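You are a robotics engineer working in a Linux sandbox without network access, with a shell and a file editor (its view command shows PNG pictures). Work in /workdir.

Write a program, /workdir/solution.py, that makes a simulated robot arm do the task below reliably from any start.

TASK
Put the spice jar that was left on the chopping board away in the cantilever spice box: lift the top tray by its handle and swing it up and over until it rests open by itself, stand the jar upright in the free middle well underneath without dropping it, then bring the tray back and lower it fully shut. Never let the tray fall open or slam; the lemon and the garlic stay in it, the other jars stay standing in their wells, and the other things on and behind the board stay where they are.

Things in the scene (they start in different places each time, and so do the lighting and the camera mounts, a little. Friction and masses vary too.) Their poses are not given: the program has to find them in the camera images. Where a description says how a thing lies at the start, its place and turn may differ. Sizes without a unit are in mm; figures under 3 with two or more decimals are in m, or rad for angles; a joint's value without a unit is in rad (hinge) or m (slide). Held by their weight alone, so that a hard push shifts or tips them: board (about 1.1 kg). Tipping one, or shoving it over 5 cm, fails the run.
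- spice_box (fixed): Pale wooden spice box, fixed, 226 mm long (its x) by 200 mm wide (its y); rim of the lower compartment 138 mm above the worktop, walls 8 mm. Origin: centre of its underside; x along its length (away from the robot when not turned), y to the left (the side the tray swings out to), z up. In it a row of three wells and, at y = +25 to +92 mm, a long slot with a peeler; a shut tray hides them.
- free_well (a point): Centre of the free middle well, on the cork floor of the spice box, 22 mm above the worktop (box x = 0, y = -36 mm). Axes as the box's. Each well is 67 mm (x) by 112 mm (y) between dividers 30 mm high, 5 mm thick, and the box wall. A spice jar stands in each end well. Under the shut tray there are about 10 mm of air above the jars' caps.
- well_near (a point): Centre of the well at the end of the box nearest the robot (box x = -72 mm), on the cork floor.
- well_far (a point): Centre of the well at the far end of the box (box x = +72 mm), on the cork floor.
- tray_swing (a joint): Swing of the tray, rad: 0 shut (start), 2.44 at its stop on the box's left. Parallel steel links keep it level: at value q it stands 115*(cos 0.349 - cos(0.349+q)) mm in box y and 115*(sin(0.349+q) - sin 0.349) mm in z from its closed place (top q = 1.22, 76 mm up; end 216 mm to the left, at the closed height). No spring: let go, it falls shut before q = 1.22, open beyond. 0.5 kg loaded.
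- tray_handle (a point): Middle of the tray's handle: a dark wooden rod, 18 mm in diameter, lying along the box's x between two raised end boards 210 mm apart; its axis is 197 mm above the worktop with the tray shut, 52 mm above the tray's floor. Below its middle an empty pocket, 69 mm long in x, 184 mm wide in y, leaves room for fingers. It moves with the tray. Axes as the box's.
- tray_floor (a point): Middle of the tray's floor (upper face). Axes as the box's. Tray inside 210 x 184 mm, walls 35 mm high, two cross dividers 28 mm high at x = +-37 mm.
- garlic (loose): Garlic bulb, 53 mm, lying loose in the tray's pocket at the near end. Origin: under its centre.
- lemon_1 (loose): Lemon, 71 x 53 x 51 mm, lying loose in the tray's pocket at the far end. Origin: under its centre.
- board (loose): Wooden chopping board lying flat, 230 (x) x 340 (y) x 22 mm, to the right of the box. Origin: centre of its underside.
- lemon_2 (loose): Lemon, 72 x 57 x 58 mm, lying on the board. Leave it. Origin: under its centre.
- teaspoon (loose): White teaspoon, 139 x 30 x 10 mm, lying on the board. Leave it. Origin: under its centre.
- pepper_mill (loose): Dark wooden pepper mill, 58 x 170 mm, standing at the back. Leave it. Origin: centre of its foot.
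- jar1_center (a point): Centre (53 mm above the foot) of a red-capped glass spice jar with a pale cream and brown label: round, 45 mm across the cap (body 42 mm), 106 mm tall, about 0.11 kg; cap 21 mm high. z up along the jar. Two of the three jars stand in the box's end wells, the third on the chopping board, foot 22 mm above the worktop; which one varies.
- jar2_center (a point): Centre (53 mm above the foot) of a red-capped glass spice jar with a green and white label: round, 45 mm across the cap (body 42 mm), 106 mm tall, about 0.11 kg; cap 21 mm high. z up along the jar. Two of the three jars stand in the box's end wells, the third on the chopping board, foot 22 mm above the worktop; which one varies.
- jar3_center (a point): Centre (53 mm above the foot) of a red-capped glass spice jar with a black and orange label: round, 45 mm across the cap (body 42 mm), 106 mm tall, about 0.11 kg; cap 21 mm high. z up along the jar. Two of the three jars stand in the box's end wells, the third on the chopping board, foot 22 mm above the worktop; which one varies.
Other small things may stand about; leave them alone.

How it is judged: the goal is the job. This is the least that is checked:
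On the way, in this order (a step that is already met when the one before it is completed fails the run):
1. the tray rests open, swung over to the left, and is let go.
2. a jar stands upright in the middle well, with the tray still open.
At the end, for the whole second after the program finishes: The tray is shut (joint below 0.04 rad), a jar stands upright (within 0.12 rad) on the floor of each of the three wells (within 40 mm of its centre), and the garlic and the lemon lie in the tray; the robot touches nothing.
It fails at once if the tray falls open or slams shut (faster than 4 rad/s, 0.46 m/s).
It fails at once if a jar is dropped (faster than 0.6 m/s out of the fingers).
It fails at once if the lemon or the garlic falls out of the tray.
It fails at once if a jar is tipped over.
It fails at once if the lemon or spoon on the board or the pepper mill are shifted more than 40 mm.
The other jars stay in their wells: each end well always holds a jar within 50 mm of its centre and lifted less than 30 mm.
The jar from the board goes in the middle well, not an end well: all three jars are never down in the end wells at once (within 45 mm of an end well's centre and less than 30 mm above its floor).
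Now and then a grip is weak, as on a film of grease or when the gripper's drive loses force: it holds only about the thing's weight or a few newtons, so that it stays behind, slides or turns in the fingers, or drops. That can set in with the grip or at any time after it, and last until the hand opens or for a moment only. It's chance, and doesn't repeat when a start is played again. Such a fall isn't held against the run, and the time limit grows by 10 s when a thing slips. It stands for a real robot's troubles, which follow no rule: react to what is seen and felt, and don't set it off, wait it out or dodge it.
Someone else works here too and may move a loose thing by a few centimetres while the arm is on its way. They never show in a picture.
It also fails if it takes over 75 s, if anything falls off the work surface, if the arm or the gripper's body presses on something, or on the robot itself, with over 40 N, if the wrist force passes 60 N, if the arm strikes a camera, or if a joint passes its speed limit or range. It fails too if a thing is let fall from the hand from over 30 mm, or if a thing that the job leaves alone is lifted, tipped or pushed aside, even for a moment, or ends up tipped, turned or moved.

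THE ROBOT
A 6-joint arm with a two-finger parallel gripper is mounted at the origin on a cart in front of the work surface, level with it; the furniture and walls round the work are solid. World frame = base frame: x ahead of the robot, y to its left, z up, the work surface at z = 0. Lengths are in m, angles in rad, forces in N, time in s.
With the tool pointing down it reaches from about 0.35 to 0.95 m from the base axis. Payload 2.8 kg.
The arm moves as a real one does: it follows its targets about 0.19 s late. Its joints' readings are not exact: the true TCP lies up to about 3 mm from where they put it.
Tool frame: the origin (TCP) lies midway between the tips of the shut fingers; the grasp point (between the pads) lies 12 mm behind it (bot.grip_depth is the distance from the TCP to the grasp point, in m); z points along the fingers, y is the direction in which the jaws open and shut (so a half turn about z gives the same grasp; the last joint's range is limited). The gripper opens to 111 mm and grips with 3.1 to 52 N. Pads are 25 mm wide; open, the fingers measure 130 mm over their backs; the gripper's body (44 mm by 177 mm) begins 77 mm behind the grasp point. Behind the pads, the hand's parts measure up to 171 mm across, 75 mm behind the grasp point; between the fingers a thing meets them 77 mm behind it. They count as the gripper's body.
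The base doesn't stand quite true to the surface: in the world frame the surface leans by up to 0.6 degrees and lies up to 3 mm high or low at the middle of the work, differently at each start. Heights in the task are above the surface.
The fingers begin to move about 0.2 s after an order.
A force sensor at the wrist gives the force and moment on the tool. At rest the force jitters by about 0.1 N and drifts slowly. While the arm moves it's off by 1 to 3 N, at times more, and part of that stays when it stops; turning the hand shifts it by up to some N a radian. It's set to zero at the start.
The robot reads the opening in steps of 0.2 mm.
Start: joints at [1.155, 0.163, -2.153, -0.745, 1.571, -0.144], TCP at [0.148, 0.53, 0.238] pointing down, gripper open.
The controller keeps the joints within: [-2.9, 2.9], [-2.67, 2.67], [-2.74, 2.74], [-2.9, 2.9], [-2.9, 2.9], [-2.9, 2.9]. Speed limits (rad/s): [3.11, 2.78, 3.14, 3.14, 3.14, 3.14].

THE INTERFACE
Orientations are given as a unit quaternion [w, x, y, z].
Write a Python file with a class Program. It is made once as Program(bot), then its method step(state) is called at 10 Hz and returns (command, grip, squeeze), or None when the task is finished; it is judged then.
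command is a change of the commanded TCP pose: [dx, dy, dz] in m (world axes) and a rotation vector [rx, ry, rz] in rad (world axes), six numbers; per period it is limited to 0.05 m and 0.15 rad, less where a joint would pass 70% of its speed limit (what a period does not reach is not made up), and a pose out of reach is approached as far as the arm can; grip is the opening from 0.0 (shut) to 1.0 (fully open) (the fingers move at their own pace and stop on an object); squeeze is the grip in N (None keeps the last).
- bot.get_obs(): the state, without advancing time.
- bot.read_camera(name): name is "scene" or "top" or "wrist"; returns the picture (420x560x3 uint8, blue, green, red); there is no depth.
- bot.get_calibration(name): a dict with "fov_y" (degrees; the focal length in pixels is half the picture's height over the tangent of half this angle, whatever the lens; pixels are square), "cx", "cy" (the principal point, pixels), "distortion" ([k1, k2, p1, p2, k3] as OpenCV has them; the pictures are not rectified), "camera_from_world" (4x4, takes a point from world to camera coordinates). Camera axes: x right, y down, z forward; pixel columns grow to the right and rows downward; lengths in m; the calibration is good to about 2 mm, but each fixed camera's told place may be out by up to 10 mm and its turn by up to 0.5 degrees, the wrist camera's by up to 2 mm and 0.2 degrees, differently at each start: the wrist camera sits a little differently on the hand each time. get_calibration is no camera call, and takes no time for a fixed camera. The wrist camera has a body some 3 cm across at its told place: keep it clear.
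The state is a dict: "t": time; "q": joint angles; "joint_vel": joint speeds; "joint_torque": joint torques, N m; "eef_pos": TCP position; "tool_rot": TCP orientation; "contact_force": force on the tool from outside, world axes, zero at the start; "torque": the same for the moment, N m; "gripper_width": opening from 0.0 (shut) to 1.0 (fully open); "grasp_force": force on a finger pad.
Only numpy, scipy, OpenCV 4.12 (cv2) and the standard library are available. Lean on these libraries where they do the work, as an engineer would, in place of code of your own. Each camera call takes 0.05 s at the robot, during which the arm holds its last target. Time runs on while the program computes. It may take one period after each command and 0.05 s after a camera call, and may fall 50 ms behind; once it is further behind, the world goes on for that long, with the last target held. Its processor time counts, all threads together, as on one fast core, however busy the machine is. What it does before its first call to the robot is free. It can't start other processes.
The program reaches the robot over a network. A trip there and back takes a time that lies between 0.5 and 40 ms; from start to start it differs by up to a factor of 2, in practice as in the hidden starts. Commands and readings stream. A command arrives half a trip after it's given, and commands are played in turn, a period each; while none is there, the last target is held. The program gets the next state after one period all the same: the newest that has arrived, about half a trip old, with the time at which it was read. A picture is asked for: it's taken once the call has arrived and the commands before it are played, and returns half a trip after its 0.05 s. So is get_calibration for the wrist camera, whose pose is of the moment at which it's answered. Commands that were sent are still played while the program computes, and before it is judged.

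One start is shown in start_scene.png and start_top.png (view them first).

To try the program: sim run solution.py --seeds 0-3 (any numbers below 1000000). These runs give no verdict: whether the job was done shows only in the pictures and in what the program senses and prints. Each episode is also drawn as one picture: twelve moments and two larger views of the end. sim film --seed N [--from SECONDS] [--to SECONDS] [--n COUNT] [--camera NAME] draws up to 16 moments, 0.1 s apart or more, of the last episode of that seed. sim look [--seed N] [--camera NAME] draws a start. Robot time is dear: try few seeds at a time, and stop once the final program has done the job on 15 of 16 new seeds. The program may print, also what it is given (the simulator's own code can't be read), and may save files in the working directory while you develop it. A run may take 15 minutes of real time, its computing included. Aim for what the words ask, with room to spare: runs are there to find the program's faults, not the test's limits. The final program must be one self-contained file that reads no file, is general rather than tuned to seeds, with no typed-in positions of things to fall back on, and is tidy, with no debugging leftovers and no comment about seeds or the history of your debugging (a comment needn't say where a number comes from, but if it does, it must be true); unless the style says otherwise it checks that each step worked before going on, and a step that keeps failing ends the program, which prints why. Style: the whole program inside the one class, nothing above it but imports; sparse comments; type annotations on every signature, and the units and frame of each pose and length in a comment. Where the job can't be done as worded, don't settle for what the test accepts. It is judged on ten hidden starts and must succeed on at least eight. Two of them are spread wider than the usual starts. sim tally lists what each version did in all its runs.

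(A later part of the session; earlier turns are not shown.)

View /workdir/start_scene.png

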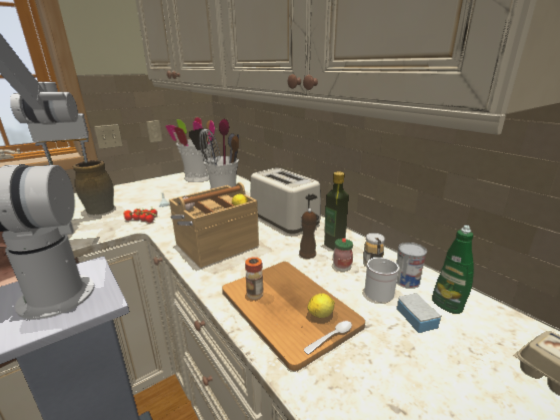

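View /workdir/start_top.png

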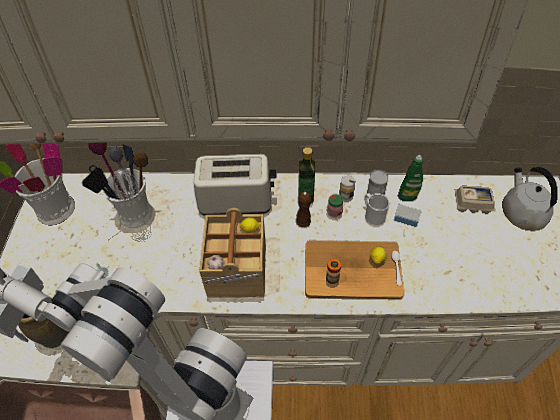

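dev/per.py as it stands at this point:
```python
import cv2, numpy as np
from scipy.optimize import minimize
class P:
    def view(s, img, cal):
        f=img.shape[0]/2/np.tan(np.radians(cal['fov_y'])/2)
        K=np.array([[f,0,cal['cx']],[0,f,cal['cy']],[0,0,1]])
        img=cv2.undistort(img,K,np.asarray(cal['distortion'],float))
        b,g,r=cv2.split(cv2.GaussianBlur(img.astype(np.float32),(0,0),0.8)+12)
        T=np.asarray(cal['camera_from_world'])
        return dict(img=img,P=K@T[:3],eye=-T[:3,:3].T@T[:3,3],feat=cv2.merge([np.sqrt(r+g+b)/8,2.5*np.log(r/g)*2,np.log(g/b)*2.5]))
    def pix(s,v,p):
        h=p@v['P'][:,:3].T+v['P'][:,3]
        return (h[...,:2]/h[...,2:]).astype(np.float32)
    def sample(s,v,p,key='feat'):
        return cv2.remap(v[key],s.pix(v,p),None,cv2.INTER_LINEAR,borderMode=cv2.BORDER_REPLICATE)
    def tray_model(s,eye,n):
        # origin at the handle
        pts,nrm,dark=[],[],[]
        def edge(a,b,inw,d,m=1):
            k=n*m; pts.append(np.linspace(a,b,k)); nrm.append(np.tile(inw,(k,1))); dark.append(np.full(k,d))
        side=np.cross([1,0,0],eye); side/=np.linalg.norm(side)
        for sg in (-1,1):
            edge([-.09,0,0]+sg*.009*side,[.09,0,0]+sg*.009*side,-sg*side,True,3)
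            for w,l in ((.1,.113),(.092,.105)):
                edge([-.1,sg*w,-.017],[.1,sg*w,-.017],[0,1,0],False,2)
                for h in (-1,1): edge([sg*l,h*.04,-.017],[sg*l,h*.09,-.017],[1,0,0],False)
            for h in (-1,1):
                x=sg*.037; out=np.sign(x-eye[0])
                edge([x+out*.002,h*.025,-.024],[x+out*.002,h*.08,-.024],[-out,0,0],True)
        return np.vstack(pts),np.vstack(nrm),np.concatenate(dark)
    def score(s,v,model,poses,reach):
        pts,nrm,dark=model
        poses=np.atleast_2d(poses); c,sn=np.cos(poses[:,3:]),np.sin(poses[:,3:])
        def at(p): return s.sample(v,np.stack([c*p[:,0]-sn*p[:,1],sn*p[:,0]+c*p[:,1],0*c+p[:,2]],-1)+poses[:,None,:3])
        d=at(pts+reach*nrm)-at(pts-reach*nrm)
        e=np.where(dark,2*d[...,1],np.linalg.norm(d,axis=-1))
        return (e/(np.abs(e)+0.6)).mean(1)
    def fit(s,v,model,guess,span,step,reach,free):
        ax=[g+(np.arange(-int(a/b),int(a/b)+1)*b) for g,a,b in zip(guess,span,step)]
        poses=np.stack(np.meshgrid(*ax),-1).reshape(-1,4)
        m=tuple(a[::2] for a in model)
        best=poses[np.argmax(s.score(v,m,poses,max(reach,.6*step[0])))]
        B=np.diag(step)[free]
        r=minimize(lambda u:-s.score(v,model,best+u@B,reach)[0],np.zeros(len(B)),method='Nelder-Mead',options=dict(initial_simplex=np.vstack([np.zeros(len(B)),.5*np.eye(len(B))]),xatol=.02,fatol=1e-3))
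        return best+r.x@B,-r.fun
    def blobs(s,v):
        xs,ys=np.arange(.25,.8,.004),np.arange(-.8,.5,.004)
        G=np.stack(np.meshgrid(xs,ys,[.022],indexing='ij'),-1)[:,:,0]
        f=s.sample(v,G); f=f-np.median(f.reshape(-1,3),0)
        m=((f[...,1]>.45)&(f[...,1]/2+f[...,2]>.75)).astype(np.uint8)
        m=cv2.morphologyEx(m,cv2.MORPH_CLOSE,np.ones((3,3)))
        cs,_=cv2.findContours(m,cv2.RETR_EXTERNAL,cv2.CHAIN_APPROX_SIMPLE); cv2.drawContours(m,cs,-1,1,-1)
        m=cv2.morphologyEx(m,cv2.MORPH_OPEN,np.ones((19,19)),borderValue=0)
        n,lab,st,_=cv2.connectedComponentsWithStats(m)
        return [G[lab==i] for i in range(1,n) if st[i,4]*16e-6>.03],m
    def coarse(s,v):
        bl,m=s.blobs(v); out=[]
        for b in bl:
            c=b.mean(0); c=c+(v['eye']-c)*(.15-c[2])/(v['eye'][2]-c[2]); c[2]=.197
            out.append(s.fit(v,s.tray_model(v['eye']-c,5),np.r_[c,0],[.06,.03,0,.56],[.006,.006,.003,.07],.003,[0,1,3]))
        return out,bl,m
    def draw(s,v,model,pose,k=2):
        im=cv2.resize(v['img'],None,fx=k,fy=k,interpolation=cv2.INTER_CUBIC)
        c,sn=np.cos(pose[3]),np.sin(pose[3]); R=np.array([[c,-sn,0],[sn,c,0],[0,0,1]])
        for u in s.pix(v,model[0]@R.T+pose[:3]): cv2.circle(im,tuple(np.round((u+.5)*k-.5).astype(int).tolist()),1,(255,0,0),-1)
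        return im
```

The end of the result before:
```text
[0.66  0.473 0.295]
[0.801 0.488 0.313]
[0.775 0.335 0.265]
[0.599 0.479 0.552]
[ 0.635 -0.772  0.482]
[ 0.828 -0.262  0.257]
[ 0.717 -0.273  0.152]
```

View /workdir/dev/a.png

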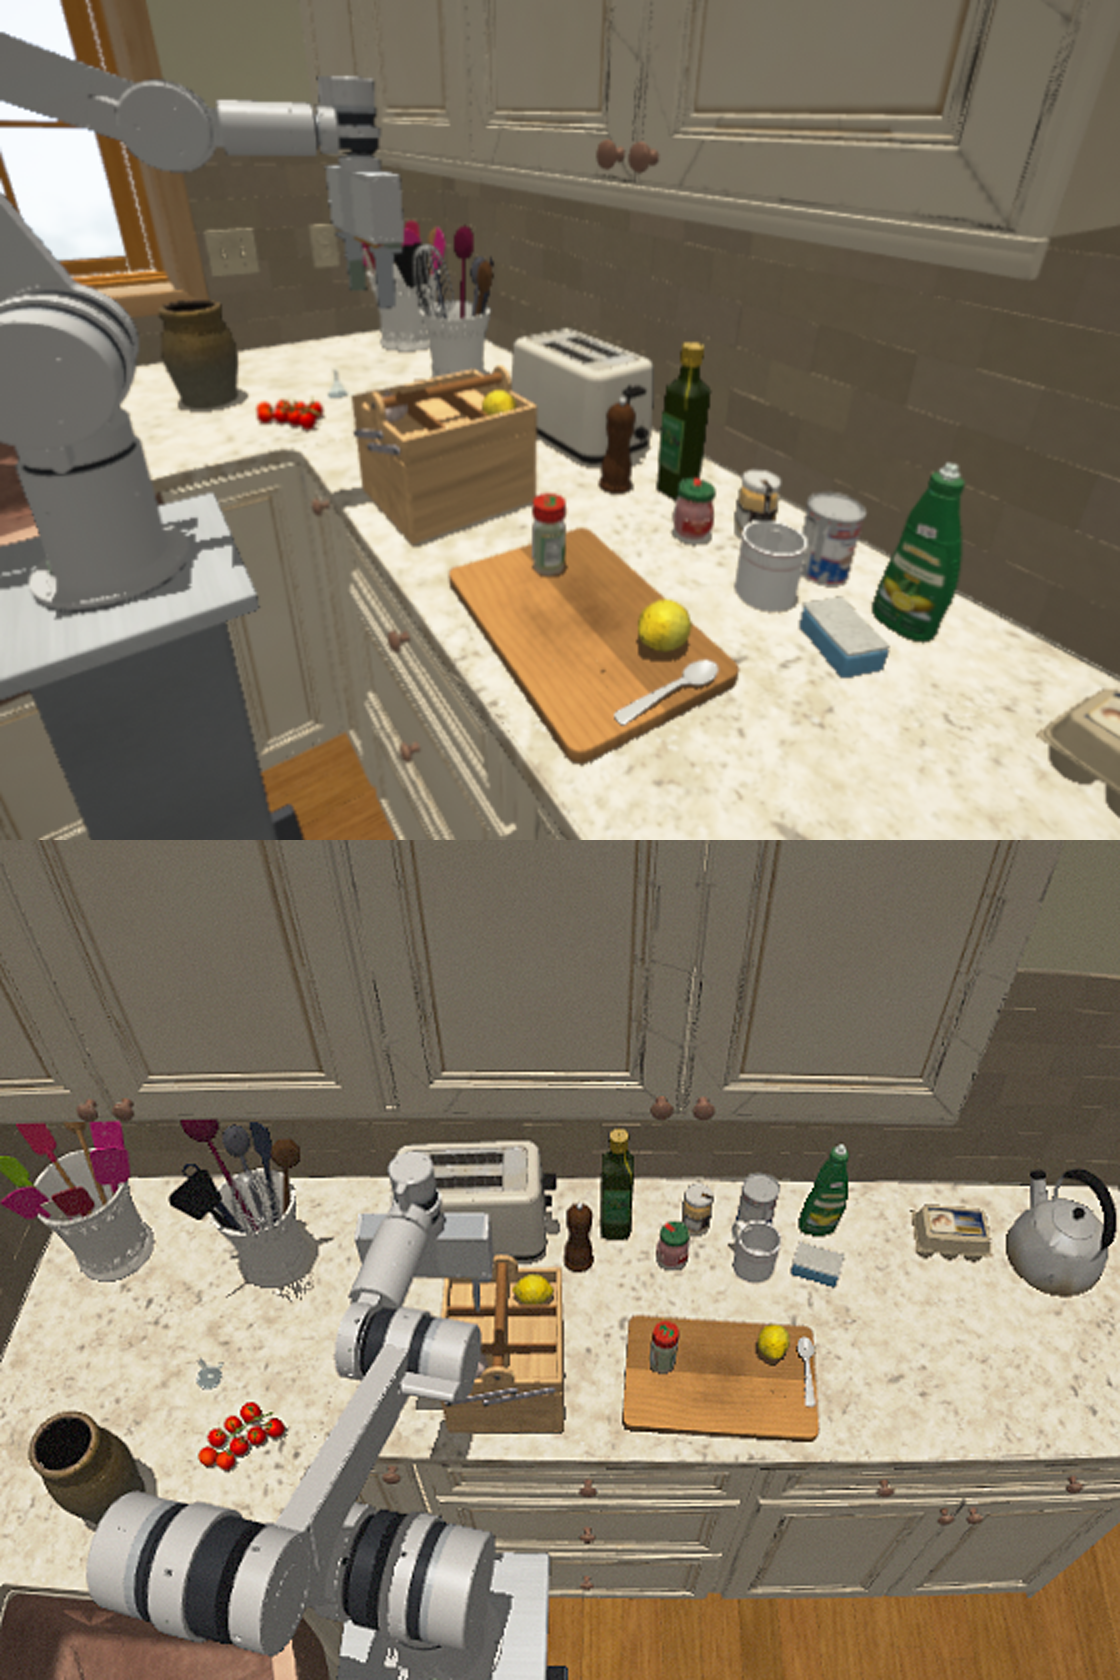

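```bash
cd /workdir; cat > solution.py <<'E'
from collections.abc import Callable, Generator
from typing import Any

import cv2
import numpy as np
from scipy.optimize import minimize
from scipy.spatial.transform import Rotation


class Program:
    """Open the spice box, put the board's jar in the middle well, shut the box.

    Lengths in m, angles in rad, forces in N. Points are in the world frame
    unless noted. A pose is [x, y, z, yaw]; the hand always points down.
    """

    Command = tuple[np.ndarray, float, float]
    Steps = Generator[Command, None, Any]
    View = dict[str, np.ndarray]
    Model = tuple[np.ndarray, np.ndarray, np.ndarray]

    class Failure(Exception):
        """A step that cannot be completed."""

    DT = 0.1  # s
    TRIES = 4
    MAX_OPENING = 0.111  # m

    HANDLE_Z = 0.197  # m above the worktop, tray at rest
    ROD = 0.018  # m, diameter
    LINK = 0.115  # m
    LINK_ANGLE = 0.349  # rad above the horizontal, tray shut
    OPEN = 2.44  # rad of swing
    TRAY_WEIGHT = 4.9  # N
    WELL = np.array([0.0, -0.036, -0.175])  # m, box axes, from the shut handle
    BOARD_Z = 0.022  # m above the worktop
    JAR_HEIGHT = 0.106  # m
    CAP = 0.045  # m, diameter
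    CAP_HEIGHT = 0.021  # m

    TRAVEL_Z = 0.265  # m, TCP: over the handle, camera under the wall cabinets
    TRAVEL_X = 0.49  # m, TCP limit that keeps the raised wrist off the cabinet knobs
    ROD_DEPTH = 0.028  # m, fingertips below the rod's axis
    JAR_DEPTH = 0.036  # m, fingertips below the cap's top

    def __init__(self, bot: Any) -> None:
        self.bot = bot
        self.state = bot.get_obs()
        self.target = np.array(self.state["eef_pos"], float)  # commanded TCP, m, world
        x_axis = self.tool_axes()[:, 0]
        self.yaw = float(np.arctan2(x_axis[1], x_axis[0]))  # commanded, rad, world
        self.opening = self.MAX_OPENING  # commanded, m
        self.squeeze = 20.0  # N
        self.box = np.zeros(4)  # pose of the shut handle, world
        self.board = np.zeros(3)  # centre of the board's top, m, world
        self.steps = self.job()

    def step(self, state: dict[str, Any]) -> Command | None:
        self.state = state
        try:
            return next(self.steps, None)
        except self.Failure as failure:
            print(f"Stopped: {failure}")
            return None

    # The job

    def job(self) -> Steps:
        self.survey()
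        yield from self.move([self.target + [0, 0, 0.07], self.above(self.box[:3])], self.box[3], 0.4)
        yield from self.move_tray(0.0, self.OPEN)
        yield from self.put_jar_away()
        yield from self.move_tray(self.OPEN, 0.0)
        print("Done: the jar stands in the middle well and the tray is shut.")

    def move_tray(self, start: float, end: float) -> Steps:
        """Bring the tray from one rest to the other (rad of swing) and let go."""
        for _ in range(self.TRIES):
            handle = yield from self.look_at_tray(start)
            if handle is not None:
                if start == 0.0:
                    self.box = handle
                if (yield from self.grasp_handle(handle)):
                    yield from self.swing(start, end)
                yield from self.release(0.05)
                yield from self.move([[*self.target[:2], self.TRAVEL_Z]], speed=0.2)
            if (yield from self.look_at_tray(end)) is not None:
                return
            print("The tray is not where it should be; trying again.")
        raise self.Failure(f"the tray could not be {'opened' if end else 'shut'}")

    def look_at_tray(self, swing: float) -> Steps:
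        """Return the handle's pose (world) if the tray rests at this swing (rad)."""
        guess = self.box + [*self.box_axes() @ self.arc(swing), 0]
        self.opening = 0.06
        yield from self.move([self.above(guess[:3])], self.box[3])
        yield from self.settle()
        view = self.look("wrist")
        model = self.tray_model(view["eye"] - guess[:3], 8)
        pose, score = self.fit(view, model, guess, [0.032, 0.032, 0, 0.09], [0.004, 0.004, 0.004, 0.03], 0.0012)
        self.note("tray", pose, pose - guess, score)
        return pose if score > 0.38 and abs(pose[2] - guess[2]) < 0.015 else None

    def grasp_handle(self, handle: np.ndarray) -> Steps:
        """Grip the rod at this pose (world); return whether it is held."""
        grip = handle[:3] - [0, 0, self.ROD_DEPTH]
        yield from self.move([grip + [0, 0, 0.05], grip], self.box[3], 0.15)
        yield from self.settle()
        self.bias = np.array(self.state["contact_force"])
        return (yield from self.close(self.ROD, 25.0))

    def swing(self, start: float, end: float) -> Steps:
        """Lead the held tray along its arc (rad of swing) until it rests."""
        axes = self.box_axes()
        origin = self.target - axes @ self.arc(start)  # TCP with the tray shut, m, world
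        give = np.zeros(3)  # m, box axes: yielded to the links
        way = np.sign(end - start)
        q, rate = start, 0.0
        while way * (q - end) < 0.12:
            if abs(self.width() - self.ROD) > 0.006:
                print("The handle slipped.")
                return
            at = axes.T @ (self.state["eef_pos"] - origin) - give
            angle = np.arctan2(at[2] + self.LINK * np.sin(self.LINK_ANGLE), self.LINK * np.cos(self.LINK_ANGLE) - at[1])
            outward = np.array([0, -np.cos(angle), np.sin(angle)])
            ahead = way * np.array([0, np.sin(angle), np.cos(angle)])
            force = axes.T @ self.force() + [0, 0, self.TRAY_WEIGHT]
            self.note("sw", q, angle - self.LINK_ANGLE, force @ outward, force @ ahead, force, give * 1000)
            if way * (end - q) < 0.1 and force @ ahead < -5.0:
                return
            for axis in (outward, np.array([1.0, 0, 0])):
                load = force @ axis
                give += axis * 4e-5 * (load - np.clip(load, -2, 2))
            give = np.clip(give, -0.008, 0.008)
            rate = min(rate + 0.12, 0.9, np.sqrt(0.1**2 + 2 * max(way * (end - q) - 0.04, 0)))
            q += way * rate * self.DT
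            yield self.command(origin + axes @ (self.arc(q) + give))

    def put_jar_away(self) -> Steps:
        for _ in range(self.TRIES):
            cap = yield from self.find_jar()
            if not (yield from self.pick_jar(cap)):
                continue
            if (yield from self.place_jar()):
                return
        raise self.Failure("the jar could not be put in the well")

    def find_jar(self) -> Steps:
        """Return the top of the cap (m, world) of the jar on the board."""
        self.opening = self.MAX_OPENING
        spot = self.above(self.board + [-0.02, 0.04, 0])
        yield from self.move([[*self.target[:2], self.TRAVEL_Z], spot], 0.0, 0.4)
        yield from self.settle()
        cap = self.see_cap(self.board + [0, 0, self.JAR_HEIGHT], [0.13, 0.18, 0])
        if cap is None:
            raise self.Failure("no jar is seen standing on the board")
        return cap

    def pick_jar(self, cap: np.ndarray) -> Steps:
        """Grip the jar whose cap's top is here (m, world); return whether it is held."""
        hover = cap + [0, 0, 0.03]
        yield from self.move([[min(hover[0], self.TRAVEL_X), hover[1], hover[2] + 0.03], hover], self.box[3])
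        yield from self.settle()
        cap = self.see_cap(cap, [0.06, 0.06, 0])
        if cap is None:
            return False
        yield from self.move([cap + [0, 0, 0.02], cap - [0, 0, self.JAR_DEPTH]], speed=0.12)
        yield from self.settle()
        self.see_cap(cap, [0.04, 0.04, 0])
        self.bias = np.array(self.state["contact_force"])
        held = yield from self.close(self.CAP, 20.0)
        self.see_cap(cap, [0.01, 0.01, 0])
        yield from self.move([self.target + [0, 0, 0.015]], speed=0.08)
        yield from self.settle()
        self.see_cap(cap + [0, 0, 0.015], [0.01, 0.01, 0])
        return held

    def place_jar(self) -> Steps:
        well = self.box[:3] + self.box_axes() @ self.WELL
        down = well + [0, 0, self.JAR_HEIGHT - self.JAR_DEPTH]
        high = down[2] + 0.145
        yield from self.move([[min(self.target[0], self.TRAVEL_X), self.target[1], high], [*down[:2], high]], speed=0.25)
        yield from self.settle()
        self.see_cap(self.target + [0, 0, self.JAR_DEPTH], [0.01, 0.01, 0])
        yield from self.move([down + [0, 0, 0.007]], speed=0.15)
        yield from self.settle()
        self.bias = np.array(self.state["contact_force"])
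        while self.force()[2] < 2.5 and self.target[2] > down[2] - 0.008:
            yield self.command(self.target - [0, 0, 0.001])
        self.note("down", self.target - down, self.force())
        yield from self.release(0.068)
        yield from self.move([[*self.target[:2], self.TRAVEL_Z - 0.04]], speed=0.2)
        yield from self.settle()
        cap = self.see_cap(well + [0, 0, self.JAR_HEIGHT], [0.02, 0.04, 0])
        yield from self.move([[*self.target[:2], self.TRAVEL_Z]], speed=0.2)
        return cap is not None

    def note(self, *what: Any) -> None:
        pass

    # Motion

    def command(self, position: np.ndarray | None = None, turn: float = 0.0) -> Command:
        """Command a TCP position (m, world) and a further turn about z (rad)."""
        shift = np.zeros(3) if position is None else position - self.target
        self.target = self.target + shift
        self.yaw += turn
        return np.r_[shift, 0, 0, turn], self.opening / self.MAX_OPENING, self.squeeze

    def move(self, points: list[Any], yaw: float | None = None, speed: float = 0.3) -> Steps:
        """Pass through TCP points (m, world) at a speed (m/s), ending at a yaw (rad)."""
        path = np.vstack([self.target, *points])
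        along = np.r_[0, np.cumsum(np.linalg.norm(np.diff(path, axis=0), axis=1))]
        turn = 0.0 if yaw is None else yaw - self.yaw
        if along[-1] < 0.0005 and abs(turn) < 0.002:
            return
        count = int(np.ceil(max(along[-1] / speed, abs(turn) / 0.8) / self.DT))
        share = np.linspace(0, 1, count + 1)
        track = np.column_stack([*(np.interp(share * along[-1], along, c) for c in path.T), share * turn])
        ramp = np.array([1, 2, 2, 1]) / 6
        for change in np.column_stack([np.convolve(c, ramp) for c in np.diff(track, axis=0).T]):
            yield self.command(self.target + change[:3], change[3])

    def settle(self) -> Steps:
        for _ in range(8):
            before = np.array(self.state["eef_pos"])
            yield self.command()
            now = self.state["eef_pos"]
            if np.linalg.norm(now - before) < 0.0006 and np.linalg.norm(now - self.target) < 0.003:
                return

    def close(self, size: float, squeeze: float) -> Steps:
        """Shut the fingers on a thing of this size (m); return whether it is there."""
        self.opening, self.squeeze = 0.0, squeeze
        for count in range(16):
            before = self.width()
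            yield self.command()
            if count > 3 and abs(self.width() - before) < 0.0005:
                break
        yield self.command()
        return abs(self.width() - size) < 0.005

    def release(self, opening: float) -> Steps:
        """Open the fingers to this width (m)."""
        self.opening = opening
        for _ in range(12):
            yield self.command()
            if self.width() > opening - 0.008:
                return
        raise self.Failure("the fingers do not open")

    # Geometry and readings

    def width(self) -> float:
        return self.state["gripper_width"] * self.MAX_OPENING

    def force(self) -> np.ndarray:
        return self.state["contact_force"] - self.bias

    def tool_axes(self) -> np.ndarray:
        return Rotation.from_quat(np.roll(self.state["tool_rot"], -1)).as_matrix()

    def box_axes(self) -> np.ndarray:
        return Rotation.from_euler("z", self.box[3]).as_matrix()

    def arc(self, swing: float) -> np.ndarray:
        """The tray's shift from shut (m, box axes) at a swing (rad)."""
        shut, angle = self.LINK_ANGLE, self.LINK_ANGLE + swing
        return self.LINK * np.array([0, np.cos(shut) - np.cos(angle), np.sin(angle) - np.sin(shut)])

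    def above(self, point: np.ndarray) -> np.ndarray:
        """The TCP position (m, world) from which to look down at a point (m, world)."""
        return np.array([min(point[0] - 0.01, self.TRAVEL_X), point[1], self.TRAVEL_Z])

    # Vision

    def look(self, camera: str) -> View:
        return self.make_view(self.bot.read_camera(camera), self.bot.get_calibration(camera))

    @staticmethod
    def make_view(image: np.ndarray, calibration: dict[str, Any]) -> View:
        """Undistorted brightness, red/green and green/blue maps, with their projection."""
        focal = image.shape[0] / 2 / np.tan(np.radians(calibration["fov_y"]) / 2)
        lens = np.array([[focal, 0, calibration["cx"]], [0, focal, calibration["cy"]], [0, 0, 1]])
        image = cv2.undistort(image, lens, np.asarray(calibration["distortion"], float))
        blue, green, red = cv2.split(cv2.GaussianBlur(image.astype(np.float32), (0, 0), 0.8) + 12)
        maps = [np.sqrt(red + green + blue) / 8, 5 * np.log(red / green), 2.5 * np.log(green / blue)]
        from_world = np.asarray(calibration["camera_from_world"])
        return {
            "maps": cv2.merge(maps),
            "projection": lens @ from_world[:3],
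            "eye": np.linalg.inv(from_world)[:3, 3],  # m, world
        }

    @staticmethod
    def sample(view: View, points: np.ndarray) -> np.ndarray:
        """The maps' values at a 2-D array of points (m, world)."""
        image = points @ view["projection"][:, :3].T + view["projection"][:, 3]
        pixels = (image[..., :2] / image[..., 2:]).astype(np.float32)
        return cv2.remap(view["maps"], pixels, None, cv2.INTER_LINEAR, borderMode=cv2.BORDER_REPLICATE)

    def tray_model(self, eye: np.ndarray, density: int) -> Model:
        """Edge points (m, box axes, from the handle), their normals, and which bound dark wood."""
        edges = []
        flank = np.cross([1, 0, 0], eye)
        flank /= np.linalg.norm(flank)
        rim, divider = -0.017, -0.024  # m, heights from the handle
        for side in (-1, 1):
            offset = side * flank * self.ROD / 2
            edges.append((offset + [-0.09, 0, 0], offset + [0.09, 0, 0], -side * flank, True, 3))
            for x, y in ((0.113, 0.1), (0.105, 0.092)):
                edges.append(([-0.1, side * y, rim], [0.1, side * y, rim], [0, 1, 0], False, 2))
                for half in (-1, 1):
                    edges.append(([side * x, half * 0.04, rim], [side * x, half * 0.09, rim], [1, 0, 0], False, 1))
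            away = np.sign(side * 0.037 - eye[0])
            x = side * 0.037 + away * 0.002
            for half in (-1, 1):
                edges.append(([x, half * 0.025, divider], [x, half * 0.08, divider], [-away, 0, 0], True, 1))
        starts, ends, normals, redder, weights = zip(*edges)
        counts = density * np.array(weights)
        points = np.vstack([np.linspace(a, b, n) for a, b, n in zip(starts, ends, counts)])
        return points, np.repeat(normals, counts, axis=0), np.repeat(redder, counts)

    def cap_model(self, eye: np.ndarray) -> Model:
        """Edge points of a cap (m, world axes, from its top) seen from eye (same frame)."""
        angles = np.linspace(0, 2 * np.pi, 64, endpoint=False)
        outward = np.column_stack([np.cos(angles), np.sin(angles), np.zeros(64)])
        return outward * self.CAP / 2, -outward, np.zeros(64, bool)

    def match(self, view: View, model: Model, poses: np.ndarray, reach: float) -> np.ndarray:
        """Contrast (at most 1) within reach (m) across a model's edges at each pose (world)."""
        points, normals, redder = model
        cos, sin = np.cos(poses[:, 3:]), np.sin(poses[:, 3:])
        sides = []
        for x, y, z in ((points + reach * normals).T, (points - reach * normals).T):
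            turned = np.stack(np.broadcast_arrays(cos * x - sin * y, sin * x + cos * y, z), axis=-1)
            sides.append(self.sample(view, turned + poses[:, None, :3]))
        change = sides[0] - sides[1]
        contrast = np.where(redder, 2 * change[..., 1], np.linalg.norm(change, axis=-1))
        return (contrast / (np.abs(contrast) + 0.6)).mean(axis=1)

    def fit(
        self, view: View, model: Model, guess: np.ndarray, span: list[float], pitch: list[float],
        reach: float, allowed: Callable[[np.ndarray], np.ndarray] | None = None,
    ) -> tuple[np.ndarray, float]:
        """Best pose (world) and its score: a grid round guess, then a polish. Pitch 0 fixes a value."""
        axes = [g + p * np.arange(-round(s / p), round(s / p) + 1) if p else [g] for g, s, p in zip(guess, span, pitch)]
        poses = np.stack(np.meshgrid(*axes), axis=-1).reshape(-1, 4)
        if allowed is not None:
            poses = poses[allowed(poses)]
        if not len(poses):
            return guess, 0.0
        sparse = (model[0][::2], model[1][::2], model[2][::2])
        best = poses[np.argmax(self.match(view, sparse, poses, max(reach, 0.6 * pitch[0])))]
        free = np.diag(pitch)[np.nonzero(pitch)]
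        simplex = np.vstack([np.zeros(len(free)), 0.5 * np.eye(len(free))])
        result = minimize(
            lambda u: -self.match(view, model, (best + u @ free)[None], reach)[0], simplex[0],
            method="Nelder-Mead", options={"initial_simplex": simplex, "xatol": 0.02, "fatol": 1e-3},
        )
        return best + result.x @ free, -result.fun

    def see_cap(self, guess: np.ndarray, span: list[float]) -> np.ndarray | None:
        """Top of a red cap (m, world) within span (m, world axes) of guess, or None."""
        view = self.look("wrist")
        model = self.cap_model(view["eye"] - guess)

        def red(poses: np.ndarray) -> np.ndarray:
            ring = self.sample(view, poses[:, None, :3] + 0.85 * model[0][::8])
            return np.median(ring[..., 1], axis=1) > 1.8

        pose, score = self.fit(view, model, np.r_[guess, 0], [*span, 0], [0.003, 0.003, 0.003, 0], 0.001, red)
        self.note("cap", pose, pose[:3] - guess, score)
        return pose[:3] if score > 0.4 else None

    def survey(self) -> None:
        """Find the box and the board, the two large wooden things, with the top camera."""
        view = self.look("top")
        cell = 0.004  # m
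        reach = np.arange(0.25, 0.8, cell), np.arange(-0.8, 0.5, cell)  # m, world x and y
        grid = np.stack(np.meshgrid(*reach, [self.BOARD_Z], indexing="ij"), axis=-1)[:, :, 0]
        colour = self.sample(view, grid)
        colour -= np.median(colour, axis=(0, 1))
        wood = ((colour[..., 1] > 0.45) & (colour[..., 1] / 2 + colour[..., 2] > 0.75)).astype(np.uint8)
        wood = cv2.morphologyEx(wood, cv2.MORPH_CLOSE, np.ones((3, 3)))
        cv2.drawContours(wood, cv2.findContours(wood, cv2.RETR_EXTERNAL, cv2.CHAIN_APPROX_SIMPLE)[0], -1, 1, -1)
        wood = cv2.morphologyEx(wood, cv2.MORPH_OPEN, np.ones((19, 19)), borderValue=0)
        count, labels, stats, _ = cv2.connectedComponentsWithStats(wood)
        if count < 3:
            raise self.Failure("the box and the board are not both in sight")
        largest = 1 + np.argsort(stats[1:, cv2.CC_STAT_AREA])[-2:]
        self.board, box = sorted((grid[labels == i].mean(axis=0) for i in largest), key=lambda p: p[1])
        box += (view["eye"] - box) * (0.15 - box[2]) / (view["eye"][2] - box[2])  # undo the parallax
        guess = np.r_[box[:2], self.HANDLE_Z, 0]
        model = self.tray_model(view["eye"] - guess[:3], 5)
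        self.box, score = self.fit(view, model, guess, [0.06, 0.036, 0, 0.56], [0.006, 0.006, 0, 0.07], 0.003)
        self.note("survey", self.box, self.board, score)
        if score < 0.3:
            raise self.Failure("the spice box is not recognised")
E
cat > dev/tail.py <<'E'

import pickle, time
_B = Program
class Program(_B):
    def __init__(s, bot):
        np.set_printoptions(precision=4, suppress=True, linewidth=200)
        s.L = dict(st=[], img=[], notes=[]); s.fn = 'dev/runs/%d.pkl' % (time.time()*1000)
        super().__init__(bot)
    def look(s, cam):
        a, c = s.bot.read_camera(cam), s.bot.get_calibration(cam)
        s.L['img'].append((s.state['t'], cam, a, c, s.state))
        return s.make_view(a, c)
    def fit(s, view, model, guess, *a, **k):
        r = super().fit(view, model, guess, *a, **k)
        s.L.setdefault('fit', []).append((len(s.L['img'])-1, model, guess, a[:3], r))
        print('%.1f' % s.state['t'], 'cap ' if len(model[0]) < 130 else 'tray', r[0], (r[0]-guess)*1000, round(float(r[1]), 2))
        return r
    def step(s, st):
        names = []; g = s.steps
        while g is not None and hasattr(g, 'gi_code'): names.append(g.gi_code.co_name); g = g.gi_yieldfrom
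        s.L['st'].append((st, s.target.copy(), s.opening, '/'.join(names[1:]), getattr(s, 'bias', np.zeros(3)).copy()))
        r = super().step(st)
        if r is None:
            print(s.fn); pickle.dump(s.L, open(s.fn, 'wb'))
        return r
E
mkdir -p dev/runs; cat > dev/run.sh <<'E'
cd /workdir; cat solution.py dev/tail.py $2 > dev/dbg.py; sim run dev/dbg.py --seeds $1
E
cat > dev/show.py <<'E'
import sys,glob,pickle,numpy as np,cv2
np.set_printoptions(precision=1,suppress=True,linewidth=200,formatter={'float':'{:6.1f}'.format})
def load(k):
    fs=sorted(glob.glob('/workdir/dev/runs/*.pkl'))
    return pickle.load(open(fs[int(k)] if len(k)<6 else [f for f in fs if k in f][0],'rb'))
if __name__=='__main__':
  L=load(sys.argv[1])
  if len(sys.argv)>2:
    for st,tg,op,nm,b in L['st']:
        if float(sys.argv[2])<=st['t']<=float(sys.argv[3]): print('%.1f'%st['t'],tg*1000,(st['eef_pos']-tg)*1000,st['contact_force']-b,'%.1f %.1f'%(st['gripper_width']*111,st['grasp_force']),nm.split('/')[-2:])
  else:
    I=[]
    for i,(t,cam,a,c,st) in enumerate(L['img']):
        f=210/np.tan(np.radians(c['fov_y'])/2);K=np.array([[f,0,c['cx']],[0,f,c['cy']],[0,0,1]])
        a=cv2.undistort(a,K,c['distortion']);P=K@c['camera_from_world'][:3]
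        for j,m,g,_,(p,sc) in L['fit']:
            if j==i:
                cs,sn=np.cos(p[3]),np.sin(p[3]);w=m[0]@np.array([[cs,-sn,0],[sn,cs,0],[0,0,1]]).T+p[:3];h=w@P[:,:3].T+P[:,3]
                for u in (h[:,:2]/h[:,2:])[::2]: cv2.circle(a,(int(u[0]+.5),int(u[1]+.5)),1,(255,255,0),-1)
        cv2.putText(a,'%.1f'%t,(5,410),0,.8,(0,255,0),2);I.append(a[:,40:520])
    while len(I)%4: I.append(I[0]*0)
    cv2.imwrite('/workdir/dev/a.png',np.vstack([np.hstack(I[i:i+4]) for i in range(0,len(I),4)]))
E
bash dev/run.sh 4; python3 dev/show.py -1; python3 dev/show.py -1 4 13
```

View /workdir/dev/a.png

```text
seed 4: ran (39.55 s, 0.42 s of it while the program computed)
  peaks (forces smoothed over 0.04 s; joint_speed as a share of its limit): {'wrist_N': 51.74, 'joint_speed': 0.3}
  printed:
    0.0 tray [ 0.4582  0.0893  0.197  -0.1519] [  -7.8692    5.9458    0.     -151.8603] 0.53
    2.8 tray [ 0.4684  0.0924  0.1959 -0.1483] [10.2151  3.0818 -1.1139  3.579 ] 0.53
    11.9 tray [ 0.5002  0.3064  0.1951 -0.1478] [-0.1612  0.4261 -1.1881  0.4532] 0.52
    14.9 cap  [ 0.5025 -0.3515  0.1297  0.    ] [ 70.3144 109.4023   1.7179   0.    ] 0.68
    16.4 cap  [ 0.5073 -0.3495  0.1288  0.    ] [ 4.7915  1.9455 -0.9238  0.    ] 0.58
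    17.8 cap  [ 0.5054 -0.3484  0.1157  0.    ] [ -1.8035   1.1249 -13.0684   0.    ] 0.63
    18.8 cap  [ 0.5008 -0.3459  0.1242  0.    ] [-6.4124  3.6308 -4.6378  0.    ] 0.71
    19.7 cap  [ 0.4994 -0.3446  0.1379  0.    ] [-7.8353  4.9206 -5.9209  0.    ] 0.71
    22.6 cap  [0.4571 0.0598 0.2697 0.    ] [-6.0253  2.9861 -2.1911  0.    ] 0.74
    27.3 cap  [0.4632 0.0575 0.1329 0.    ] [0.1177 0.6662 5.9982 0.    ] 0.66
    29.4 tray [ 0.5002  0.3065  0.1952 -0.1482] [-0.0836  0.5172 -1.0731  0.0588] 0.52
    38.0 tray [ 0.4682  0.0926  0.1959 -0.1476] [-0.1631  0.2321  0.0345  0.6874] 0.53
    Done: the jar stands in the middle well and the tray is shut.
    dev/runs/1799218666322.pkl
seed 4 drawn, picture: /workdir/pics/film_7_4.png
1 run
4.0 [ 468.4   92.4  167.9] [   4.1   -2.0   11.5] [   0.2   -0.1   -1.4] 59.9 0.0 ['grasp_handle', 'move']
4.1 [ 468.4   92.4  167.9] [   3.4   -2.0    4.6] [   0.2    0.3   -0.9] 59.9 0.0 ['grasp_handle', 'settle']
4.2 [ 468.4   92.4  167.9] [   2.4   -2.0    2.1] [   0.4    0.2   -0.3] 59.9 0.0 ['grasp_handle', 'settle']
4.3 [ 468.4   92.4  167.9] [   2.0   -2.0    2.0] [   0.2   -0.1   -0.1] 59.9 0.0 ['grasp_handle', 'settle']
4.4 [ 468.4   92.4  167.9] [   1.5   -1.1    1.8] [   0.3    0.0    0.3] 59.9 0.0 ['grasp_handle', 'settle']
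4.5 [ 468.4   92.4  167.9] [   1.0   -0.4    1.5] [   0.8    0.5   -0.2] 59.9 0.0 ['grasp_handle', 'settle']
4.6 [ 468.4   92.4  167.9] [   0.7    0.0    1.4] [   0.5    0.4    0.1] 59.9 0.0 ['grasp_handle', 'settle']
4.7 [ 468.4   92.4  167.9] [   0.5    0.2    1.3] [   0.0    0.1   -0.0] 59.9 0.0 ['grasp_handle', 'close']
4.8 [ 468.4   92.4  167.9] [   0.5    0.3    1.3] [  -0.1   -0.1    0.0] 59.9 0.0 ['grasp_handle', 'close']
4.9 [ 468.4   92.4  167.9] [   0.4    0.4    1.3] [  -0.0   -0.1   -0.2] 52.4 0.0 ['grasp_handle', 'close']
5.0 [ 468.4   92.4  167.9] [   0.3    0.4    1.0] [  -0.3    0.4   -0.1] 40.7 0.0 ['grasp_handle', 'close']
5.1 [ 468.4   92.4  167.9] [   0.2    0.4    0.5] [  -0.4    0.3   -0.3] 28.5 0.0 ['grasp_handle', 'close']
5.2 [ 468.4   92.4  167.9] [   0.2   -0.7    0.4] [  -5.1  -17.8    1.0] 16.8 25.3 ['grasp_handle', 'close']
5.3 [ 468.4   92.4  167.9] [   0.1   -0.9    0.3] [  -2.0   -8.5    3.4] 16.8 25.0 ['grasp_handle', 'close']
5.4 [ 468.4   92.4  167.9] [   0.1   -0.9    0.3] [  -2.0   -8.4    3.5] 16.8 25.0 ['grasp_handle', 'close']
5.5 [ 468.4   92.5  169.3] [   0.0   -1.0   -1.1] [  -2.1   -8.4    3.6] 16.8 25.0 ['move_tray', 'swing']
5.6 [ 468.5   93.2  172.0] [  -0.0   -1.7   -3.8] [  -2.1   -8.4    3.5] 16.8 25.0 ['move_tray', 'swing']
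5.7 [ 468.7   94.5  175.9] [  -0.4   -2.9   -7.7] [   1.5   -8.1    3.1] 16.8 25.0 ['move_tray', 'swing']
5.8 [ 469.0   96.5  181.0] [  -1.1   -4.6  -11.4] [  20.7   -5.5   -4.8] 16.8 25.0 ['move_tray', 'swing']
5.9 [ 470.3   99.7  187.1] [  -2.1   -6.2  -13.5] [  18.5   -5.1   -5.7] 16.8 25.0 ['move_tray', 'swing']
6.0 [ 471.6  103.9  194.1] [  -3.0   -8.1  -15.4] [  15.0   -8.1   -4.3] 16.8 25.0 ['move_tray', 'swing']
6.1 [ 473.0  109.5  201.9] [  -3.7  -10.5  -17.4] [   7.6  -13.0   -0.5] 16.8 25.0 ['move_tray', 'swing']
6.2 [ 474.3  115.9  209.8] [  -4.1  -13.0  -18.8] [   0.5  -16.5    4.2] 16.8 25.0 ['move_tray', 'swing']
6.3 [ 475.3  122.8  217.2] [  -4.3  -14.8  -19.1] [  -7.3  -20.7    8.5] 16.8 25.0 ['move_tray', 'swing']
6.4 [ 476.4  130.2  224.1] [  -4.1  -15.9  -18.4] [  -9.7  -19.6   11.9] 16.8 25.0 ['move_tray', 'swing']
6.5 [ 477.4  138.1  230.4] [  -3.9  -16.6  -17.4] [ -11.3  -15.4   11.2] 16.8 25.0 ['move_tray', 'swing']
6.6 [ 478.3  146.6  235.8] [  -3.7  -17.3  -16.0] [  -8.6  -11.4    9.2] 16.8 25.0 ['move_tray', 'swing']
6.7 [ 479.5  155.7  240.3] [  -3.7  -18.1  -14.6] [  -4.4   -8.0    5.5] 16.8 25.0 ['move_tray', 'swing']
6.8 [ 480.9  165.3  243.7] [  -3.8  -18.5  -12.8] [  -2.8   -4.6    2.8] 16.8 25.0 ['move_tray', 'swing']
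6.9 [ 482.4  175.1  246.1] [  -3.9  -18.9  -10.8] [   2.9   -2.6    0.4] 16.8 25.0 ['move_tray', 'swing']
7.0 [ 483.9  185.2  247.5] [  -4.6  -18.7   -8.1] [  22.2    3.1  -27.0] 16.8 25.0 ['move_tray', 'swing']
7.1 [ 486.3  195.6  247.0] [  -6.3  -19.6   -4.8] [  32.8    1.5  -42.6] 16.8 25.0 ['move_tray', 'swing']
7.2 [ 489.0  205.8  245.0] [  -7.0  -20.0   -1.6] [  17.9   -2.1  -25.5] 16.8 25.0 ['move_tray', 'swing']
7.3 [ 491.2  215.9  242.7] [  -6.7  -19.5    0.8] [  -1.0   -0.5   -0.7] 16.8 25.0 ['move_tray', 'swing']
7.4 [ 492.6  225.9  240.3] [  -6.0  -17.7    2.5] [ -13.4    2.5    8.4] 16.8 25.0 ['move_tray', 'swing']
7.5 [ 493.6  235.7  237.4] [  -5.3  -16.5    3.8] [ -15.4    4.8   14.7] 16.8 25.0 ['move_tray', 'swing']
7.6 [ 494.5  245.3  233.9] [  -4.8  -16.0    5.0] [ -11.9    6.2   13.0] 16.8 25.0 ['move_tray', 'swing']
7.7 [ 495.4  254.5  229.5] [  -4.6  -15.5    6.3] [  -5.2    5.0    8.6] 16.8 25.0 ['move_tray', 'swing']
7.8 [ 496.6  263.1  224.1] [  -4.7  -15.0    7.7] [  -0.9    3.5    2.8] 16.8 25.0 ['move_tray', 'swing']
7.9 [ 497.8  271.1  217.7] [  -4.6  -14.3    9.3] [  -1.8    4.6    0.7] 16.8 25.0 ['move_tray', 'swing']
8.0 [ 498.9  278.5  210.6] [  -4.3  -13.1   10.6] [  -6.3    5.5    1.0] 16.8 25.0 ['move_tray', 'swing']
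8.1 [ 499.6  284.9  203.4] [  -3.9  -11.4   11.2] [  -6.9    5.8    0.7] 16.8 25.0 ['move_tray', 'swing']
8.2 [ 500.2  290.0  196.6] [  -3.5   -9.4   11.1] [  -3.9    5.8    0.5] 16.8 25.0 ['move_tray', 'swing']
8.3 [ 500.6  294.0  190.6] [  -3.2   -7.2   10.1] [  -2.5    7.3    0.6] 16.8 25.0 ['move_tray', 'swing']
8.4 [ 501.0  297.1  185.5] [  -3.0   -5.4    8.7] [  -3.9    6.5   -0.8] 16.8 25.0 ['move_tray', 'swing']
8.5 [ 501.3  299.3  181.3] [  -2.8   -3.9    7.0] [  -2.9    6.6   -2.1] 16.8 25.0 ['move_tray', 'swing']
8.6 [ 501.4  300.8  178.3] [  -2.6   -2.6    5.0] [  -0.6    5.2   -2.5] 16.8 25.0 ['move_tray', 'swing']
8.7 [ 501.5  301.7  176.6] [  -2.5   -1.4    2.7] [   0.4    5.7   -2.6] 16.8 25.0 ['move_tray', 'swing']
8.8 [ 501.6  302.3  175.6] [  -2.5   -0.7    0.9] [   0.7    4.7   -3.0] 16.8 25.0 ['move_tray', 'swing']
8.9 [ 501.7  302.8  174.6] [  -2.3   -0.4    0.3] [  -1.6    4.4   -3.4] 16.8 25.0 ['move_tray', 'swing']
9.0 [ 501.8  303.3  173.5] [  -2.2   -0.5    0.4] [  -5.4    2.3   -4.6] 16.8 25.0 ['move_tray', 'swing']
9.1 [ 501.7  303.7  172.5] [  -1.9   -0.6    0.6] [  -6.4    1.4   -4.3] 16.8 25.0 ['move_tray', 'swing']
9.2 [ 501.6  304.1  171.4] [  -1.7   -0.6    0.7] [  -7.1    1.5   -4.4] 16.8 25.0 ['move_tray', 'swing']
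9.3 [ 501.4  304.5  170.3] [  -1.5   -0.6    0.8] [  -7.9    0.5   -5.2] 16.8 25.0 ['move_tray', 'swing']
9.4 [ 501.2  304.9  169.2] [  -1.2   -0.5    0.9] [  -8.7   -0.1   -5.6] 16.8 25.0 ['move_tray', 'swing']
9.5 [ 501.0  305.3  168.1] [  -0.9   -0.6    1.0] [  -9.7   -1.9   -5.9] 16.8 25.0 ['move_tray', 'swing']
9.6 [ 500.8  305.6  167.0] [  -0.6   -0.6    1.2] [ -10.5   -3.4   -6.9] 16.8 25.0 ['move_tray', 'swing']
9.7 [ 500.5  305.8  165.8] [   0.1   -0.6    1.7] [ -18.0   -9.3    3.2] 16.8 25.0 ['move_tray', 'swing']
9.8 [ 500.5  305.8  165.8] [   0.6   -0.5    1.5] [ -26.4  -16.1   11.2] 16.8 25.0 ['move_tray', 'release']
9.9 [ 500.5  305.8  165.8] [   0.8   -0.5    1.4] [ -31.3  -19.1   15.0] 16.8 25.0 ['move_tray', 'release']
10.0 [ 500.5  305.8  165.8] [   2.3    0.2    2.5] [   0.2   -0.2    0.8] 24.3 0.0 ['move_tray', 'release']
10.1 [ 500.5  305.8  165.8] [   2.3    0.3    2.3] [  -0.2    0.1   -0.4] 36.0 0.0 ['move_tray', 'release']
10.2 [ 500.5  305.8  165.8] [   2.3    0.3    2.2] [  -0.1    0.1   -0.1] 47.1 0.0 ['move_tray', 'release']
10.3 [ 500.5  305.8  169.1] [   2.2    0.5   -1.1] [  -0.3   -0.0   -0.1] 49.7 0.0 ['move_tray', 'move']
10.4 [ 500.5  305.8  179.1] [   2.2    0.6  -11.0] [  -0.6    0.2   -0.2] 50.0 0.0 ['move_tray', 'move']
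10.5 [ 500.5  305.8  195.6] [  -1.3   -0.8  -27.6] [  -1.3   -0.3   -2.5] 50.0 0.0 ['move_tray', 'move']
10.6 [ 500.5  305.8  215.4] [  -2.5   -1.3  -37.1] [  -0.8   -0.3   -1.3] 50.0 0.0 ['move_tray', 'move']
10.7 [ 500.5  305.8  235.3] [  -1.4   -0.8  -39.0] [   0.1   -0.6   -0.7] 50.0 0.0 ['move_tray', 'move']
10.8 [ 500.5  305.8  251.8] [  -0.7   -0.5  -35.8] [   0.3   -1.1   -1.3] 50.0 0.0 ['move_tray', 'move']
10.9 [ 500.5  305.8  261.7] [  -0.3   -0.3  -26.9] [  -1.1   -0.2    0.1] 50.0 0.0 ['move_tray', 'move']
11.0 [ 500.5  305.8  265.0] [  -0.1   -0.2  -15.4] [  -0.7    1.0    0.9] 50.0 0.0 ['move_tray', 'move']
11.1 [ 498.7  305.9  265.0] [   1.4   -0.1   -6.6] [  -0.4    0.0    0.2] 50.0 0.0 ['look_at_tray', 'move']
11.2 [ 495.2  305.9  265.0] [   3.9    0.2   -3.2] [  -0.4    0.0    0.1] 50.0 0.0 ['look_at_tray', 'move']
11.3 [ 491.7  306.0  265.0] [   6.0    0.8   -1.2] [  -0.5    0.0   -0.5] 57.0 0.0 ['look_at_tray', 'move']
11.4 [ 490.0  306.0  265.0] [   7.0    1.7    2.3] [  -0.2    0.8   -0.1] 59.7 0.0 ['look_at_tray', 'move']
11.5 [ 490.0  306.0  265.0] [   4.0    1.4    2.7] [   0.4    0.7   -0.6] 59.9 0.0 ['look_at_tray', 'settle']
11.6 [ 490.0  306.0  265.0] [   1.8    1.1    2.1] [  -0.5    0.1   -0.2] 59.9 0.0 ['look_at_tray', 'settle']
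11.7 [ 490.0  306.0  265.0] [   0.9    0.8    1.3] [   0.3    0.4   -0.3] 59.9 0.0 ['look_at_tray', 'settle']
11.8 [ 490.0  306.0  265.0] [   0.6    0.6    0.9] [   0.3    0.2    0.2] 59.9 0.0 ['look_at_tray', 'settle']
11.9 [ 490.0  306.0  265.0] [   0.4    0.5    0.6] [  -0.2    0.1    0.0] 59.9 0.0 ['look_at_tray', 'settle']
12.1 [ 489.2  299.6  265.0] [   0.8    6.7    0.3] [   0.3    0.5   -0.2] 59.9 0.0 ['find_jar', 'move']
12.2 [ 486.9  280.5  265.0] [   0.9   24.5   -0.6] [  -0.2    1.3    1.0] 59.9 0.0 ['find_jar', 'move']
12.3 [ 483.1  248.6  265.0] [   1.6   45.9   -2.2] [   0.1    2.9   -0.6] 67.7 0.0 ['find_jar', 'move']
12.4 [ 478.4  210.4  265.0] [   3.5   61.0   -2.8] [   1.1   -1.1    1.0] 79.4 0.0 ['find_jar', 'move']
12.5 [ 473.8  172.1  265.0] [   5.2   67.8   -1.9] [  -0.8    0.2    0.9] 91.5 0.0 ['find_jar', 'move']
12.6 [ 469.2  133.9  265.0] [   6.3   70.0   -0.8] [  -0.5    0.4   -0.3] 103.9 0.0 ['find_jar', 'move']
12.7 [ 464.6   95.6  265.0] [   6.9   70.8   -0.1] [   1.0    1.5    0.2] 110.1 0.0 ['find_jar', 'move']
12.8 [ 459.9   57.3  265.0] [   7.5   71.1    0.3] [  -0.3    1.3   -0.1] 111.0 0.0 ['find_jar', 'move']
12.9 [ 455.3   19.1  265.0] [   8.3   71.4    1.0] [   0.6    1.9   -0.2] 111.0 0.0 ['find_jar', 'move']
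13.0 [ 450.7  -19.2  265.0] [   9.3   71.6    1.7] [  -0.4    0.8    1.5] 111.0 0.0 ['find_jar', 'move']
```

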